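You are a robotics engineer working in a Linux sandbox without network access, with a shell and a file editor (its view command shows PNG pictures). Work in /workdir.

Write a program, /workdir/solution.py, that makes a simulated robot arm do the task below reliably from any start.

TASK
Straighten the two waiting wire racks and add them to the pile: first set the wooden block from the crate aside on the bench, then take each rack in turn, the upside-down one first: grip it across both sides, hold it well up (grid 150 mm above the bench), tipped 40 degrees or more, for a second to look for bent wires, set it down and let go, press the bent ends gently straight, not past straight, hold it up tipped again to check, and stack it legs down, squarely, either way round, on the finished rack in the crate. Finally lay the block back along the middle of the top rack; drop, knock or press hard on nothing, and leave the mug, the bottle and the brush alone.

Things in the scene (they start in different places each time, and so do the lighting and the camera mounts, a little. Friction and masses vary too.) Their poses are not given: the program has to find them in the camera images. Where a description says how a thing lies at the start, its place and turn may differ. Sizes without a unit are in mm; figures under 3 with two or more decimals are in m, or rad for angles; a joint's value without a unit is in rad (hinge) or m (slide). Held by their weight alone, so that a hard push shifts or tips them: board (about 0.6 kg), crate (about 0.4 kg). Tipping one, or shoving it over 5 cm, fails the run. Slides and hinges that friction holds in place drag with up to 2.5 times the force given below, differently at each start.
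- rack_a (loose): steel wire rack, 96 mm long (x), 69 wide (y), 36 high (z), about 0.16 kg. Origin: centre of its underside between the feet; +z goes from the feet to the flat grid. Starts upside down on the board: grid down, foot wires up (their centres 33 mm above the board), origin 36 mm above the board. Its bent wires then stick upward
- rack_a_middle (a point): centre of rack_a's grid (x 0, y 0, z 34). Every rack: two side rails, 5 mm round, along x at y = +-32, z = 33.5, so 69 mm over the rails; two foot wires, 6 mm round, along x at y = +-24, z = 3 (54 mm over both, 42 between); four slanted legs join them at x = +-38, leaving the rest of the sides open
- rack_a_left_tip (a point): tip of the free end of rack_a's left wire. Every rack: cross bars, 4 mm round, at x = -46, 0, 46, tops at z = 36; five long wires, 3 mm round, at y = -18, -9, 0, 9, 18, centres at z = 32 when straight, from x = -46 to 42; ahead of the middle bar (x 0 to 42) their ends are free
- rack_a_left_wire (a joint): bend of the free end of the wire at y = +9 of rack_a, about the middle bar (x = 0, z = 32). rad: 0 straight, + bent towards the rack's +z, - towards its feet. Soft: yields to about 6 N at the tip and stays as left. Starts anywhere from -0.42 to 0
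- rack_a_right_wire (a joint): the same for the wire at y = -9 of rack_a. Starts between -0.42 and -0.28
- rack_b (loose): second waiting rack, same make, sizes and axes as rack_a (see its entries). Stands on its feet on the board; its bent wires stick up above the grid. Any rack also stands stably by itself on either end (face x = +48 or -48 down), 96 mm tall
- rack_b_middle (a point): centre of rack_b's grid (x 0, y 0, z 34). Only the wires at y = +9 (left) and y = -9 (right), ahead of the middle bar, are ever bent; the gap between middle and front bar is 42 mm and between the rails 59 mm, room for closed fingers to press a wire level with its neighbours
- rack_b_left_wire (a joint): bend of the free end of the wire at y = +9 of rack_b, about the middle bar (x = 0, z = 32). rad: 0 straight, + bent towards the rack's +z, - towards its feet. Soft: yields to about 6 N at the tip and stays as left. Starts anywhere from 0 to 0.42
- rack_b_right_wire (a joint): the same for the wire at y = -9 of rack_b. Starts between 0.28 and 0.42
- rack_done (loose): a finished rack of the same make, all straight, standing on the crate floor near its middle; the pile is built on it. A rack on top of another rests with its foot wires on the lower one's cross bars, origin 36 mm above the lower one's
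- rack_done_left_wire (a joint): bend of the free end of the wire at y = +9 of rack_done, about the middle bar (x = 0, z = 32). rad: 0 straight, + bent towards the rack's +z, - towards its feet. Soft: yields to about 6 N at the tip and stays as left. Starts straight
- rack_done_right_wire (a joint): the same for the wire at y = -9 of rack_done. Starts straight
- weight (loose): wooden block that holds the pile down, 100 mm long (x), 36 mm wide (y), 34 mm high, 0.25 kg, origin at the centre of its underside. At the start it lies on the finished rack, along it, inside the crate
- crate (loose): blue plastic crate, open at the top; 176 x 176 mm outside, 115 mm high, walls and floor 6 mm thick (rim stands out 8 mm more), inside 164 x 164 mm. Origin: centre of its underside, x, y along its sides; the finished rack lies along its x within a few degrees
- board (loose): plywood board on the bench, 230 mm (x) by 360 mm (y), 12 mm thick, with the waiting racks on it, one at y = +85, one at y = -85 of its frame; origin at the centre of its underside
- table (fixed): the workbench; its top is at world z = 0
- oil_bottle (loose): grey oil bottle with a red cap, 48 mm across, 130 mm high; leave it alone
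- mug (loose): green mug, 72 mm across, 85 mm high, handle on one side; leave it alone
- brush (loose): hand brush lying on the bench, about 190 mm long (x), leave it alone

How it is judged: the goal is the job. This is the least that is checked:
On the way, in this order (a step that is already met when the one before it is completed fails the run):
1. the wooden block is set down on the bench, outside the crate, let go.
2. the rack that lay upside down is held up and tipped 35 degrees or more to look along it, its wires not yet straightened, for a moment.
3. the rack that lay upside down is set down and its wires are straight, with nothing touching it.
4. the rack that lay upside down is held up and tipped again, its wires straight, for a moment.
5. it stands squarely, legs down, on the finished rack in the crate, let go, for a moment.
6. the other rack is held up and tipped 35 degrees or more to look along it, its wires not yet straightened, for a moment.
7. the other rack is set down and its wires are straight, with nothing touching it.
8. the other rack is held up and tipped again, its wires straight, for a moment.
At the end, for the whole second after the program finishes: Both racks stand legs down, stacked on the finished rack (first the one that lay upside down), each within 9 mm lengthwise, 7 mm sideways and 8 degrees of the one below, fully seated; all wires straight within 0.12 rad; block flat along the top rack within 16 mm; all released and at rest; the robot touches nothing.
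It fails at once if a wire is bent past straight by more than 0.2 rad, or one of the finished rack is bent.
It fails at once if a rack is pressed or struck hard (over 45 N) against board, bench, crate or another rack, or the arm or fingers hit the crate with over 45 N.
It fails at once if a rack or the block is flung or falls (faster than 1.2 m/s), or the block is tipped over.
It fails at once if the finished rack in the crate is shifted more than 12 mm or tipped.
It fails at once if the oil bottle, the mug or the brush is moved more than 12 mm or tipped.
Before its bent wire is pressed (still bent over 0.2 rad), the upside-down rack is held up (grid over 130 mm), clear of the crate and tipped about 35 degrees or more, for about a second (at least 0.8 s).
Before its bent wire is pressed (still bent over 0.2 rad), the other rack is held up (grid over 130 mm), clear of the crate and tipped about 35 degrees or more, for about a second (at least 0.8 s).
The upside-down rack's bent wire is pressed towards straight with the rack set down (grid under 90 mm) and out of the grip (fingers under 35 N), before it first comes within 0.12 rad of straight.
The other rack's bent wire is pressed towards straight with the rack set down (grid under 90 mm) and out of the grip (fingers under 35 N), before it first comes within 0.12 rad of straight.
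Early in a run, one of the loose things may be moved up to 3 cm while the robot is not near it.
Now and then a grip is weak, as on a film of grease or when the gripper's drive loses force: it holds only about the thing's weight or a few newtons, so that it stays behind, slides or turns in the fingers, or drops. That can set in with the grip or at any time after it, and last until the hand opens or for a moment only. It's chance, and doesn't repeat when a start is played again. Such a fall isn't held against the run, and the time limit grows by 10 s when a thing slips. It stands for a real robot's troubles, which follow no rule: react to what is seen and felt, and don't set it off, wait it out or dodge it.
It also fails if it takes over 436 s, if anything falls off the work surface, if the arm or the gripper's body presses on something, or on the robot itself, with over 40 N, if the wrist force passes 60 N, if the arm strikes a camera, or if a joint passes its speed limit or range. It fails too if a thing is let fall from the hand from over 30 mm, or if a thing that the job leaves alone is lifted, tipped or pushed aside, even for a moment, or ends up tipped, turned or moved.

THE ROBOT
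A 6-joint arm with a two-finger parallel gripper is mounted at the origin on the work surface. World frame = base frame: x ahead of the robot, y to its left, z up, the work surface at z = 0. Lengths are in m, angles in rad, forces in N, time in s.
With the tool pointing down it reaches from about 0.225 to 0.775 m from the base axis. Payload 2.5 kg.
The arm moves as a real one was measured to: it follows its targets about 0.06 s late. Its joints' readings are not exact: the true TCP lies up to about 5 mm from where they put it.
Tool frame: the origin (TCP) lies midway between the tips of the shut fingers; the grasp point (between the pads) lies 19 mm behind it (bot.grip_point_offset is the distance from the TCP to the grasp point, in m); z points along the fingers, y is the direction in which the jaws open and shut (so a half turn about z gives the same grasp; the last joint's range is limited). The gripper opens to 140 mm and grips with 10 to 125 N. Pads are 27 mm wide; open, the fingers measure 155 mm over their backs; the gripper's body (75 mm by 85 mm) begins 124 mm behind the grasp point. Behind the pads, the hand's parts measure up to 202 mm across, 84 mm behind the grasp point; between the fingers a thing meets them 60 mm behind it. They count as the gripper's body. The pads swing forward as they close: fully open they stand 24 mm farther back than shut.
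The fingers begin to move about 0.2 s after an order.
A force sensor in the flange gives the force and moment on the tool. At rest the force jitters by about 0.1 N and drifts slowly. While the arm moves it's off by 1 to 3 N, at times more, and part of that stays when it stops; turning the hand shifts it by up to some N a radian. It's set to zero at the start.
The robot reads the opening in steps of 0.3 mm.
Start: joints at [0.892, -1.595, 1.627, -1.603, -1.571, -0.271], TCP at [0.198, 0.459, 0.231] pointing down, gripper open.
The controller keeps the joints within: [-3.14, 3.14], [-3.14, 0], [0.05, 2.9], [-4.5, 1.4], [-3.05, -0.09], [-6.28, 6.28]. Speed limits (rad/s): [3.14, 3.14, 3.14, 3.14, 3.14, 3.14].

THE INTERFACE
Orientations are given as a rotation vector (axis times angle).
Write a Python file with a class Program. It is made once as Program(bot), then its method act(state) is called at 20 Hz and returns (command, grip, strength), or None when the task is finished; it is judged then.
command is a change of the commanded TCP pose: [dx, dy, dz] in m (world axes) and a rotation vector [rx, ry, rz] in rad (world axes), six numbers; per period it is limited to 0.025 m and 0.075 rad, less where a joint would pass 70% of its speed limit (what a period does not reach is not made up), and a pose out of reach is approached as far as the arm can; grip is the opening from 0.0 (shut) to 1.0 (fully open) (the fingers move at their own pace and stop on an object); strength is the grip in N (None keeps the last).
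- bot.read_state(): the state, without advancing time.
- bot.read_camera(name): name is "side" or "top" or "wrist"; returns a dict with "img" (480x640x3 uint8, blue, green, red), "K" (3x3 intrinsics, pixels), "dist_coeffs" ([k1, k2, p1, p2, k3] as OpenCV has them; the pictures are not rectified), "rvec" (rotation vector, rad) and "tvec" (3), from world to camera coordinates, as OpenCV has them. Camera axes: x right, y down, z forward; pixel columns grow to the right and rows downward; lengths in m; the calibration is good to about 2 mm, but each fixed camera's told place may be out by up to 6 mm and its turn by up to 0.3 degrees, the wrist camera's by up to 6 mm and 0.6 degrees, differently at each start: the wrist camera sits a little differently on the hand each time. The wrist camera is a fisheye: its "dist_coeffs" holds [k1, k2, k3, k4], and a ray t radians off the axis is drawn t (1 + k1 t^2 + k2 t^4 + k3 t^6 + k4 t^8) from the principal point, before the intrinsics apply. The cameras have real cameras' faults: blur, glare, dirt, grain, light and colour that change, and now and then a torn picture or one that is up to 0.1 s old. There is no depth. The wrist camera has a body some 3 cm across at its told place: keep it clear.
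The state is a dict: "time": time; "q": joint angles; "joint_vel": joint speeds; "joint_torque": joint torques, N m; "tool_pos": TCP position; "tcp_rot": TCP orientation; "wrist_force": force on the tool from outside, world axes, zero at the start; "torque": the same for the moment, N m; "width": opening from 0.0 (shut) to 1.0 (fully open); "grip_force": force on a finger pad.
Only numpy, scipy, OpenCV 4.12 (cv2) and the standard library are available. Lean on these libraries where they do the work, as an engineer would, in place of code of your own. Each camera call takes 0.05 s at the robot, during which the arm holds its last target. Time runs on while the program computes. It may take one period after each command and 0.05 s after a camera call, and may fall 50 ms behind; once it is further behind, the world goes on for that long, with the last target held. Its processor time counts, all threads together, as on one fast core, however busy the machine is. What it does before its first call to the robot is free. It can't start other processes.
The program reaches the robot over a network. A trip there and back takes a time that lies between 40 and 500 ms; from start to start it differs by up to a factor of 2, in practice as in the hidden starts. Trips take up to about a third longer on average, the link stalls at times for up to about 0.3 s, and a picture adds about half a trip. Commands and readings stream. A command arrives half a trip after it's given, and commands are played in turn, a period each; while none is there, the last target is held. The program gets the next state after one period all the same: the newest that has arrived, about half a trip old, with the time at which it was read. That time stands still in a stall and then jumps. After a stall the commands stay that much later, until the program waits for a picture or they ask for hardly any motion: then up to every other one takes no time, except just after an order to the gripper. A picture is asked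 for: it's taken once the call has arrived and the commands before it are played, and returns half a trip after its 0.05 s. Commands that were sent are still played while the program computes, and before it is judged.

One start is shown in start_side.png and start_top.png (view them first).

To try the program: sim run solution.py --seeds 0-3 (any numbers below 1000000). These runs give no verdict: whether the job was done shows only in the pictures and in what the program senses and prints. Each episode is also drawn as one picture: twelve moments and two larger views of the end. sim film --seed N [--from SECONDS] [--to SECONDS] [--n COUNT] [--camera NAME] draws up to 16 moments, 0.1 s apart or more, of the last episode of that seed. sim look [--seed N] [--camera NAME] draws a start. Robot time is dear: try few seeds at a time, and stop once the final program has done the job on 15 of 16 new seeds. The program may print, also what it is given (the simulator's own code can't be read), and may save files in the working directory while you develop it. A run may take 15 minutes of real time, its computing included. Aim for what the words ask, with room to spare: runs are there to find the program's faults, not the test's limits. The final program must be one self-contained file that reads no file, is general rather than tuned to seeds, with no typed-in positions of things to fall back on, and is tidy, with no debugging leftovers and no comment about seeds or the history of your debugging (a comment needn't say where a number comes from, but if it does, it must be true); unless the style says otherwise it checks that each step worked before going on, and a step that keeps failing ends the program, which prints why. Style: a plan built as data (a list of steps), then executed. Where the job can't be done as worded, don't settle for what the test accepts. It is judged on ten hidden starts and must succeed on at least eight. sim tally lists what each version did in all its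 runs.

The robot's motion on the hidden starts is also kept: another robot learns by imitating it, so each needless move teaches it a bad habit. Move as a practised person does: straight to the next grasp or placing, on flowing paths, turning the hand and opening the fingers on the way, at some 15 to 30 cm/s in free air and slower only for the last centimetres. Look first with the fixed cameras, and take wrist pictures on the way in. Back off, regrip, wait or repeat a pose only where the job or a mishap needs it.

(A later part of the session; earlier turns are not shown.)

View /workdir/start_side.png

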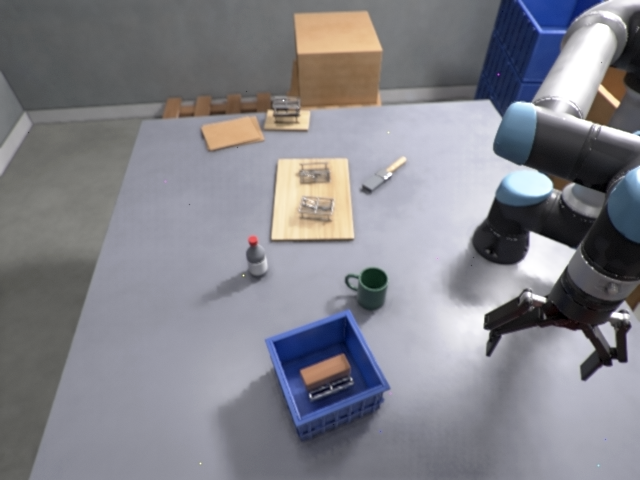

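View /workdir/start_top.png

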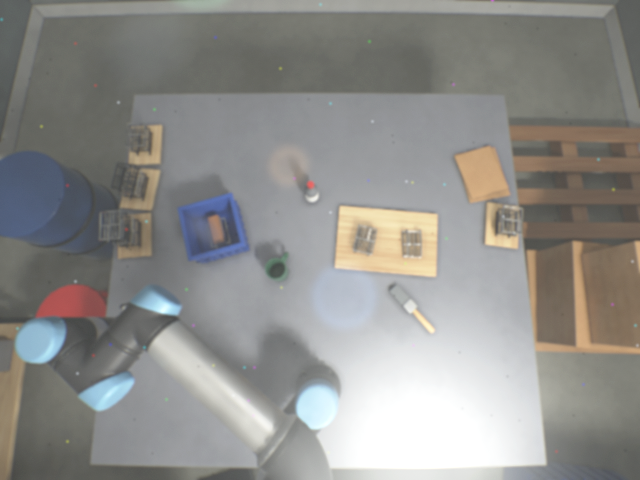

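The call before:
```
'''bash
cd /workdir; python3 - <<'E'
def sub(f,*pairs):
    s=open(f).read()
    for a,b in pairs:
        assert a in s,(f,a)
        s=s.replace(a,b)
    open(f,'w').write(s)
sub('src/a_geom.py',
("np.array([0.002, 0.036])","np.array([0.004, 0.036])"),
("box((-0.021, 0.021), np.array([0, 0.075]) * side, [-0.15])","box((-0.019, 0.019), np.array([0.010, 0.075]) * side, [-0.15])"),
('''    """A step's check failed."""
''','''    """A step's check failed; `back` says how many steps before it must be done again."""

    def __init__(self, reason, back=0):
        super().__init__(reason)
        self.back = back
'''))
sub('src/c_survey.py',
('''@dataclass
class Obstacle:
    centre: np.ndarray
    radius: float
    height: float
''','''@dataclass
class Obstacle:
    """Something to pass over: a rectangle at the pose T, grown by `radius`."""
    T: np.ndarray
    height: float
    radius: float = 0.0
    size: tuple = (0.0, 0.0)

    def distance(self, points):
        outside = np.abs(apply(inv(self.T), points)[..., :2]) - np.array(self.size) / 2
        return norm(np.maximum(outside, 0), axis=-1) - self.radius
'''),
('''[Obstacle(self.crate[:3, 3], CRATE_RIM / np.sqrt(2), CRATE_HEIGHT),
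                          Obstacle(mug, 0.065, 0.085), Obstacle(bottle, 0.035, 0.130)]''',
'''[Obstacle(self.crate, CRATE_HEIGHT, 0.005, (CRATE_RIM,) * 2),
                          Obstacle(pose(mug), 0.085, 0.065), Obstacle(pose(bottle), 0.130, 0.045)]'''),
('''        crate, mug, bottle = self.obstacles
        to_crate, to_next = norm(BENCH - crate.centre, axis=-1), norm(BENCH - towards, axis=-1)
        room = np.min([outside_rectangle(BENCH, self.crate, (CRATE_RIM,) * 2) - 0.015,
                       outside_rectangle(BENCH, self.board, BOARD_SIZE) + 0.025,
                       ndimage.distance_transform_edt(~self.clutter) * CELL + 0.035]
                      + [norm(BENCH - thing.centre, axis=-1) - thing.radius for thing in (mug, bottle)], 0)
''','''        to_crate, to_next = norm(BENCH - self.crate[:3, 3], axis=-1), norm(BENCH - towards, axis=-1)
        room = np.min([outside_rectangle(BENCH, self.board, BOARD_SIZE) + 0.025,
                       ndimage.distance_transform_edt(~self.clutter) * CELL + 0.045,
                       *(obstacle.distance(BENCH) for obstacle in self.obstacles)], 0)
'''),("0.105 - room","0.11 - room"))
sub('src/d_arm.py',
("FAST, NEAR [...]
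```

```text
seed 1: ran (91.19 s, 0.85 s of it while the program computed)
  peaks (forces smoothed over 0.04 s; joint_speed as a share of its limit): {'wrist_N': 23.51, 'joint_speed': 0.58}
  printed:
    id 225960126
      0.0 calibrated [ 4.87 -2.82 -0.59] 0.92064
      0.0 s  done: survey the bench
      3.2 measure block feet m 0.89 [542.04 354.91  56.34] d [  2.04 -15.09  -2.66] ang 2.2
      3.2 measure finished rack feet m 0.87 [542.41 357.58  26.13] d [0.37 2.67 4.79] ang 0.2
      9.4 touch block -2.52 False True
      9.8 s  done: set the block aside
     11.4 measure upside-down rack grid m 0.83 [ 544.13 -177.35   31.63] d [  2.74 -13.64   1.63] ang 2.6
     11.4 front upside-down rack [(array([-0.12, -0.36]), np.float64(0.866)), (array([-0.  , -0.04]), np.float64(0.823))] (1, 0)
     14.4 s  inspect the upside-down rack: it slipped out of the fingers
     15.5 measure upside-down rack grid m 0.80 [ 543.39 -176.61   30.12] d [-0.74  0.75 -1.51] ang 0.3
     19.1 held upside-down rack m 0.67 d [ 0.59  0.74 -3.04] ang 0.8
     20.5 s  done: inspect the upside-down rack
     23.2 touch upside-down rack 0.31 False True
     24.3 measure upside-down rack grid m 0.82 [ 544.82 -178.02   30.  ] d [ 0.69 -0.66 -0.  ] ang 0.0
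     28.7 press 12.94 17.0 1.01 True
     32.2 measure upside-down rack grid m 0.88 [ 543.75 -175.86   29.08] d [-1.08  2.16 -0.92] ang 0.1
     32.2 wires upside-down rack [-0.   -0.04] [-0.14 -0.34]
     32.7 s  done: straighten the upside-down rack
     35.4 held upside-down rack m 0.87 d [ 1.2   0.52 -1.29] ang 0.6
     36.8 wires upside-down rack [-0.04 -0.04] [-0.23 -1.11]
     36.9 s  done: check the upside-down rack
     38.5 touch upside-down rack 3.83 False True
     41.2 measure upside-down rack front m 0.70 [ 539.28 -176.89   60.62] d [-4.85  0.46  0.62] ang 0.3
     46.2 held upside-down rack m 0.57 d [0.88 0.57 1.96] ang 0.2
     46.2 measure finished rack feet m 0.85 [542.41 358.79  26.32] d [-0.01  1.21  0.19] ang 0.3
     48.2 touch upside-down rack 5.0 False True
     49.9 measure upside-down rack feet m 0.77 [545.7  359.33  61.58] d [3.29 0.54 1.58] ang 0.3
     49.9 seat upside-down rack [3.33 0.17 0.74 0.26 0.  ]
     50.5 s  done: stack the upside-down rack
     53.1 measure upright rack feet m 0.81 [ 537.97 -347.26   30.83] d [  4.86 -14.34   0.83] ang 1.8
     53.1 front upright rack [(array([0.  , 0.28]), np.float64(0.822)), (array([0.4, 0. ]), np.float64(0.794))] (1, 0)
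     56.8 held upright rack m 0.72 d [-0.48  0.11 -1.98] ang 0.3
     58.2 s  done: inspect the upright rack
     60.7 touch upright rack 1.02 False True
     61.8 measure upright rack feet m 0.88 [ 538.47 -347.43   31.29] d [ 0.5  -0.18  1.29] ang 0.2
     65.6 press 9.9 14.85 1.31 True
     68.3 measure upright rack feet m 0.83 [ 537.94 -348.16   31.93] d [-0.53 -0.72  0.64] ang 0.4
     68.3 wires upright rack [0.   0.04] [-0.33 -0.63]
     68.8 s  done: straighten the upright rack
     71.6 held upright rack m 0.74 d [-0.33  0.15 -0.57] ang 0.2
     72.9 wires upright rack [0.04 0.04] [-0.5  -1.51]
     72.9 s  done: check the upright rack
     75.7 held upright rack m 0.71 d [-0.89 -0.08 -0.69] ang 1.9
     75.7 measure upside-down rack feet m 0.73 [546.29 359.67  60.6 ] d [ 0.59  0.34 -0.98] ang 0.1
     78.2 touch upright rack 2.77 False True
     79.3 measure upright rack feet m 0.84 [548.75 359.37  97.56] d [ 2.45 -0.3   1.56] ang 0.3
     79.3 seat upright rack [2.33 0.82 0.96 0.28 0.  ]
     79.9 s  done: stack the upright rack
     81.1 measure block feet m 0.77 [579.05 159.03  14.99] d [ 4.05 -0.97 -2.01] ang 0.5
     84.5 held block m 0.84 d [ 0.68 -0.02  0.07] ang 1.2
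     84.5 measure upright rack feet m 0.76 [548.48 359.47  97.65] d [-0.27  0.1   0.09] ang 0.2
     88.0 touch block -2.55 False True
     89.2 measure block feet m 0.86 [546.96 358.37 127.54] d [-1.52 -1.1  -3.46] ang 0.5
     89.2 seat block [1.72 0.75 5.11 0.51 0.  ]
     89.7 s  done: lay the block back
seed 2: ran (81.53 s, 0.82 s of it while the program computed)
  peaks (forces smoothed over 0.04 s; joint_speed as a share of its limit): {'wrist_N': 21.06, 'joint_speed': 0.66}
  printed:
    id 225960443
      0.0 calibrated [-1.03 -4.54 -2.27] 0.9256994
      0.0 s  done: survey the bench
      2.9 measure block feet m 0.89 [535.03 276.71  58.11] d [-4.97 -3.29 -0.89] ang 8.2
      2.9 measure finished rack feet m 0.66 [538.42 273.9   25.99] d [ 3.39 -2.81  2.89] ang 3.8
      8.4 touch block -0.89 False True
      8.8 s  done: set the block aside
     10.0 measure upside-down rack grid m 0.65 [ 447.82 -177.05   31.5 ] d [ -7.05 -16.1    1.5 ] ang 0.2
     10.0 front upside-down rack [(array([-0.08, -0.44]), np.float64(0.703)), (array([-0., -0.]), np.float64(0.644))] (1, 0)
     13.9 held upside-down rack m 0.74 d [-0.8   0.3   0.17] ang 0.2
     15.2 s  done: inspect the upside-down rack
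     17.4 touch upside-down rack 1.75 False True
     18.5 measure upside-down rack grid m 0.83 [ 447.97 -178.35   30.45] d [ 0.15 -1.29  0.45] ang 0.0
     22.2 press 8.1 12.32 0.83 True
     25.7 measure upside-down rack grid m 0.83 [ 446.87 -176.44   27.59] d [-1.1   1.91 -2.86] ang 0.1
     25.7 wires upside-down rack [-0.04 -0.  ] [-0.11 -0.7 ]
     26.1 s  done: straighten the upside-down rack
     28.8 held upside-down rack m 0.88 d [ 1.04  0.03 -1.67] ang 0.6
     30.0 wires upside-down rack [-0.04 -0.  ] [-0.11 -1.09]
     30.1 s  done: check the upside-down rack
     32.0 touch upside-down rack 2.18 False True
     34.7 measure upside-down rack front m 0.71 [ 444.68 -174.26   59.69] d [-3.14  2.79 -0.31] ang 0.0
     38.8 held upside-down rack m 0.68 d [1.51 0.27 1.05] ang 1.0
     38.8 measure finished rack feet m 0.81 [537.09 274.35  24.64] d [-1.33  0.45 -1.35] ang 0.1
     41.5 touch upside-down rack 2.02 False True
     43.2 measure upside-down rack feet m 0.72 [537.55 274.58  62.25] d [0.46 0.22 2.25] ang 0.0
     43.2 seat upside-down rack [0.32 0.4  1.61 0.   0.  ]
     43.6 s  done: stack the upside-down rack
     46.0 measure upright rack feet m 0.72 [ 473.51 -345.05   30.68] d [-12.43 -16.92   0.68] ang 0.1
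     46.0 front upright rack [(array([0.16, 0.36]), np.float64(0.802)), (array([0., 0.]), np.float64(0.716))] (1, 0)
     49.5 held upright rack m 0.81 d [ 0.56  0.24 -0.49] ang 0.8
     50.8 s  done: inspect the upright rack
     53.1 touch upright rack 0.89 False True
     54.2 measure upright rack feet m 0.82 [ 473.8  -345.68   30.8 ] d [ 0.29 -0.63  0.8 ] ang 0.0
     57.8 press 9.17 13.69 1.14 True
     60.6 measure upright rack feet m 0.80 [ 472.31 -346.18   30.56] d [-1.5  -0.5  -0.24] ang 0.2
     60.6 wires upright rack [ 0.04 -0.04] [-0.66 -0.4 ]
     61.0 s  done: straighten the upright rack
     63.6 held upright rack m 0.81 d [ 0.68  0.25 -0.6 ] ang 0.9
     64.8 wires upright rack [ 0.04 -0.04] [-1.13 -0.55]
     64.9 s  done: check the upright rack
     67.4 held upright rack m 0.64 d [ 3.47  0.11 -4.63] ang 4.4
    the upright rack has slipped in the fingers
     67.4 measure upside-down rack feet m 0.69 [537.77 274.94  62.58] d [0.21 0.37 0.33] ang 0.1
     69.1 touch upright rack 4.54 False True
     70.2 measure upright rack feet m 0.71 [534.44 277.04  97.86] d [-3.33  2.1   1.86] ang 0.1
     70.2 seat upright rack [3.91 0.47 0.72 0.07 0.  ]
     70.6 s  done: stack the upright rack
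     72.0 measure block feet m 0.92 [520.65  24.22  15.57] d [ 0.65 -0.78 -1.43] ang 0.2
     75.3 held block m 0.74 d [-1.29  0.    0.66] ang 4.6
    the block has slipped in the fingers
     75.3 measure upright rack feet m 0.66 [534.61 276.99  99.19] d [ 0.18 -0.06  1.33] ang 0.1
     78.5 touch block -2.4 False True
     79.7 measure block feet m 0.88 [531.44 279.11 127.33] d [-3.17  2.12 -3.67] ang 0.1
     79.7 seat block [3.78 0.55 6.86 0.11 0.  ]
     80.0 s  done: lay the block back
seed 3: ran (89.58 s, 0.88 s of it while the program computed)
  peaks (forces smoothed over 0.04 s; joint_speed as a share of its limit): {'wrist_N': 25.87, 'joint_speed': 0.48}
  printed:
    id 225960347
      0.0 calibrated [ 0.94 -1.35  1.57] 0.79384935
      0.0 s  done: survey the bench
      2.9 measure block feet m 0.88 [477.32 342.94  56.41] d [ 2.32 -2.06 -2.59] ang 2.5
      2.9 measure finished rack feet m 0.87 [474.67 344.96  26.27] d [-2.65  2.01  4.86] ang 0.4
      9.0 touch block -2.46 False True
      9.4 s  done: set the block aside
     11.8 measure upside-down rack grid m 0.87 [ 504.75 -415.47   30.7 ] d [-6.44 -1.35  0.7 ] ang 2.3
     11.8 front upside-down rack [(array([-0.04, -0.4 ]), np.float64(0.899)), (array([-0., -0.]), np.float64(0.867))] (1, 0)
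     15.3 held upside-down rack m 0.82 d [ 0.1   0.77 -0.69] ang 1.1
     16.7 s  done: inspect the upside-down rack
     19.2 touch upside-down rack 0.85 False True
     20.3 measure upside-down rack grid m 0.86 [ 505.11 -416.46   30.78] d [ 0.37 -1.    0.78] ang 0.0
     24.2 press 8.28 13.32 1.43 True
     27.7 measure upside-down rack grid m 0.84 [ 504.44 -415.4    29.08] d [-0.67  1.06 -1.7 ] ang 0.1
     27.7 wires upside-down rack [-0. -0.] [-0.1  -0.83]
     28.1 s  done: straighten the upside-down rack
     30.3 s  check the upside-down rack: it slipped out of the fingers
     31.3 measure upside-down rack grid m 0.86 [ 502.05 -415.72   30.43] d [-2.39 -0.32  1.35] ang 0.0
     35.2 held upside-down rack m 0.86 d [ 0.92  0.88 -0.31] ang 0.5
     36.5 wires upside-down rack [-0.12 -0.  ] [-0.1  -1.13]
     36.6 s  done: check the upside-down rack
     38.3 touch upside-down rack 4.09 False True
     40.9 measure upside-down rack front m 0.73 [ 500.52 -414.18   60.69] d [-4.23  1.29  0.69] ang 0.8
     45.9 held upside-down rack m 0.52 d [1.13 0.75 1.67] ang 0.5
     45.9 measure finished rack feet m 0.86 [474.85 344.91  25.85] d [ 0.18 -0.05 -0.43] ang 0.3
     48.1 touch upside-down rack 3.45 False True
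     49.8 measure upside-down rack feet m 0.86 [474.01 344.42  62.06] d [-0.84 -0.48  2.06] ang 0.1
     49.8 seat upside-down rack [0.88 0.42 0.21 0.1  0.  ]
     50.2 s  done: stack the upside-down rack
     52.6 measure upright rack feet m 0.81 [ 479.91 -244.07   30.15] d [-5.78 -3.99  0.15] ang 1.7
     52.6 front upright rack [(array([0.08, 0.36]), np.float64(0.879)), (array([0., 0.]), np.float64(0.804))] (1, 0)
     56.2 held upright rack m 0.82 d [-0.2   0.62 -2.06] ang 0.5
     57.5 s  done: inspect the upright rack
     59.2 touch upright rack 3.66 False True
     60.3 measure upright rack feet m 0.88 [ 477.32 -246.71   30.5 ] d [-2.59 -2.64  0.5 ] ang 0.1
     64.3 press 15.8 20.27 0.85 True
     67.1 measure upright rack feet m 0.86 [ 476.31 -247.57   30.36] d [-1.01 -0.86 -0.15] ang 0.3
     67.1 wires upright rack [ 0.04 -0.04] [-0.72 -0.55]
     67.5 s  done: straighten the upright rack
     70.3 held upright rack m 0.82 d [ 0.07  0.65 -2.18] ang 0.4
     71.6 wires upright rack [ 0.   -0.04] [-2.67 -1.08]
     71.6 s  done: check the upright rack
     73.9 held upright rack m 0.61 d [ 1.4   0.82 -3.67] ang 0.5
     73.9 measure upside-down rack feet m 0.82 [473.89 344.46  62.52] d [-0.12  0.03  0.46] ang 0.2
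     76.9 touch upright rack 0.21 False True
     78.0 measure upright rack feet m 0.84 [474.76 344.04  98.51] d [ 0.86 -0.42  2.51] ang 0.1
     78.0 seat upright rack [0.83 0.48 0.   0.11 0.  ]
     78.5 s  done: stack the upright rack
     79.8 measure block feet m 0.92 [515.51 124.04  16.79] d [ 0.51 -0.96 -0.21] ang 0.3
     83.2 held block m 0.78 d [-0.1   0.53 -0.75] ang 2.9
     83.2 measure upright rack feet m 0.76 [475.01 343.75  99.53] d [ 0.25 -0.29  1.01] ang 0.3
     86.4 touch block -0.75 False True
     87.6 measure block feet m 0.84 [474.34 343.42 126.55] d [-0.67 -0.33 -4.45] ang 0.3
     87.6 seat block [0.69 0.27 7.98 0.31 0.  ]
     88.1 s  done: lay the block back
seed 4: ran (89.09 s, 0.92 s of it while the program computed)
  peaks (forces smoothed over 0.04 s; joint_speed as a share of its limit): {'wrist_N': 23.31, 'joint_speed': 0.47}
  printed:
    id 225960435
      0.0 calibrated [ 0.52  2.08 -5.11] 0.8300235
      0.0 s  done: survey the bench
      3.3 measure block feet m 0.77 [620.47 357.93  54.04] d [10.47 -7.07 -4.96] ang 5.3
      3.3 measure finished rack feet m 0.80 [616.59 358.18  25.73] d [-3.88  0.25  6.69] ang 0.4
     10.3 touch block -5.13 False True
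     10.7 s  done: set the block aside
     12.6 measure upside-down rack grid m 0.87 [ 546.29 -248.43   30.42] d [ 4.29 -6.1   0.42] ang 3.1
     12.6 front upside-down rack [(array([-0.08, -0.16]), np.float64(0.878)), (array([-0.04, -0.04]), np.float64(0.867))] (1, 0)
     16.3 held upside-down rack m 0.82 d [ 0.5   0.23 -0.93] ang 0.3
     17.6 s  done: inspect the upside-down rack
     20.2 touch upside-down rack 0.6 False True
     21.3 measure upside-down rack grid m 0.85 [ 546.67 -249.15   30.61] d [ 0.38 -0.72  0.61] ang 0.2
     25.3 press 10.55 15.18 1.2 True
     28.8 measure upside-down rack grid m 0.87 [ 546.2  -248.12   28.68] d [-0.47  1.03 -1.93] ang 0.2
     28.8 wires upside-down rack [-0.04 -0.  ] [-0.07 -0.51]
     29.2 s  done: straighten the upside-down rack
     32.0 held upside-down rack m 0.93 d [ 1.12  0.23 -1.14] ang 0.4
     33.3 wires upside-down rack [-0.04 -0.  ] [-0.06 -1.43]
     33.4 s  done: check the upside-down rack
     35.0 touch upside-down rack 3.44 False True
     37.7 measure upside-down rack front m 0.78 [ 543.37 -245.91   59.62] d [-2.92  2.52 -0.38] ang 0.2
     42.6 held upside-down rack m 0.61 d [0.85 0.06 1.1 ] ang 0.5
     42.6 measure finished rack feet m 0.81 [617.34 358.46  26.8 ] d [0.75 0.28 1.07] ang 0.1
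     44.8 touch upside-down rack 4.58 False True
     46.5 measure upside-down rack feet m 0.73 [619.94 356.99  61.47] d [ 2.59 -1.48  1.47] ang 0.3
     46.5 seat upside-down rack [2.92 0.61 1.33 0.29 0.  ]
     47.0 s  done: stack the upside-down rack
     50.0 measure upright rack feet m 0.87 [ 556.78 -418.21   31.12] d [ 6.27 -5.9   1.12] ang 3.3
     50.0 front upright rack [(array([0.04, 0.24]), np.float64(0.882)), (array([0., 0.]), np.float64(0.852))] (1, 0)
     53.5 held upright rack m 0.69 d [ 0.56 -0.21 -1.01] ang 0.8
     54.9 s  done: inspect the upright rack
     57.3 touch upright rack 1.38 False True
     58.4 measure upright rack feet m 0.89 [ 556.73 -418.91   30.46] d [-0.05 -0.7   0.46] ang 0.0
     63.5 press 13.36 17.73 1.52 True
     66.3 measure upright rack feet m 0.84 [ 555.74 -418.75   30.7 ] d [-1.    0.16  0.23] ang 0.1
     66.3 wires upright rack [0.12 0.04] [ 0.   -0.38]
     66.8 s  done: straighten the upright rack
     69.5 held upright rack m 0.67 d [-0.08 -0.22 -1.  ] ang 0.9
     70.8 wires upright rack [0.   0.08] [-0.03 -0.29]
     70.9 s  done: check the upright rack
     73.9 held upright rack m 0.70 d [ 2.42 -0.48  0.13] ang 3.9
    the upright rack has slipped in the fingers
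     73.9 measure upside-down rack feet m 0.60 [620.67 357.21  59.93] d [ 0.74  0.22 -1.54] ang 0.4
     76.8 touch upright rack 0.93 False True
     78.0 measure upright rack feet m 0.68 [621.75 356.84  97.01] d [ 1.08 -0.37  1.01] ang 0.3
     78.0 seat upright rack [1.14 0.04 1.08 0.29 0.  ]
     78.5 s  done: stack the upright rack
     79.7 measure block feet m 0.81 [581.42 153.31  17.45] d [ 1.42 -1.69  0.45] ang 0.3
     83.1 held block m 0.67 d [-0.17  0.35  1.5 ] ang 1.8
     83.1 measure upright rack feet m 0.64 [621.5  357.28  97.04] d [-0.25  0.44  0.04] ang 0.2
     85.9 touch block 0.17 False True
     87.1 measure block feet m 0.88 [621.63 356.25 125.65] d [ 0.12 -1.02 -5.35] ang 0.1
     87.1 seat block [0.41 0.94 6.39 0.09 0.  ]
     87.5 s  done: lay the block back
seed 1 drawn, picture: /workdir/pics/film_21_1.png
seed 2 drawn, picture: /workdir/pics/film_21_2.png
seed 3 drawn, picture: /workdir/pics/film_21_3.png
seed 4 drawn, picture: /workdir/pics/film_21_4.png
4 run

real	2m26.634s
user	0m0.033s
sys	0m0.008s
```

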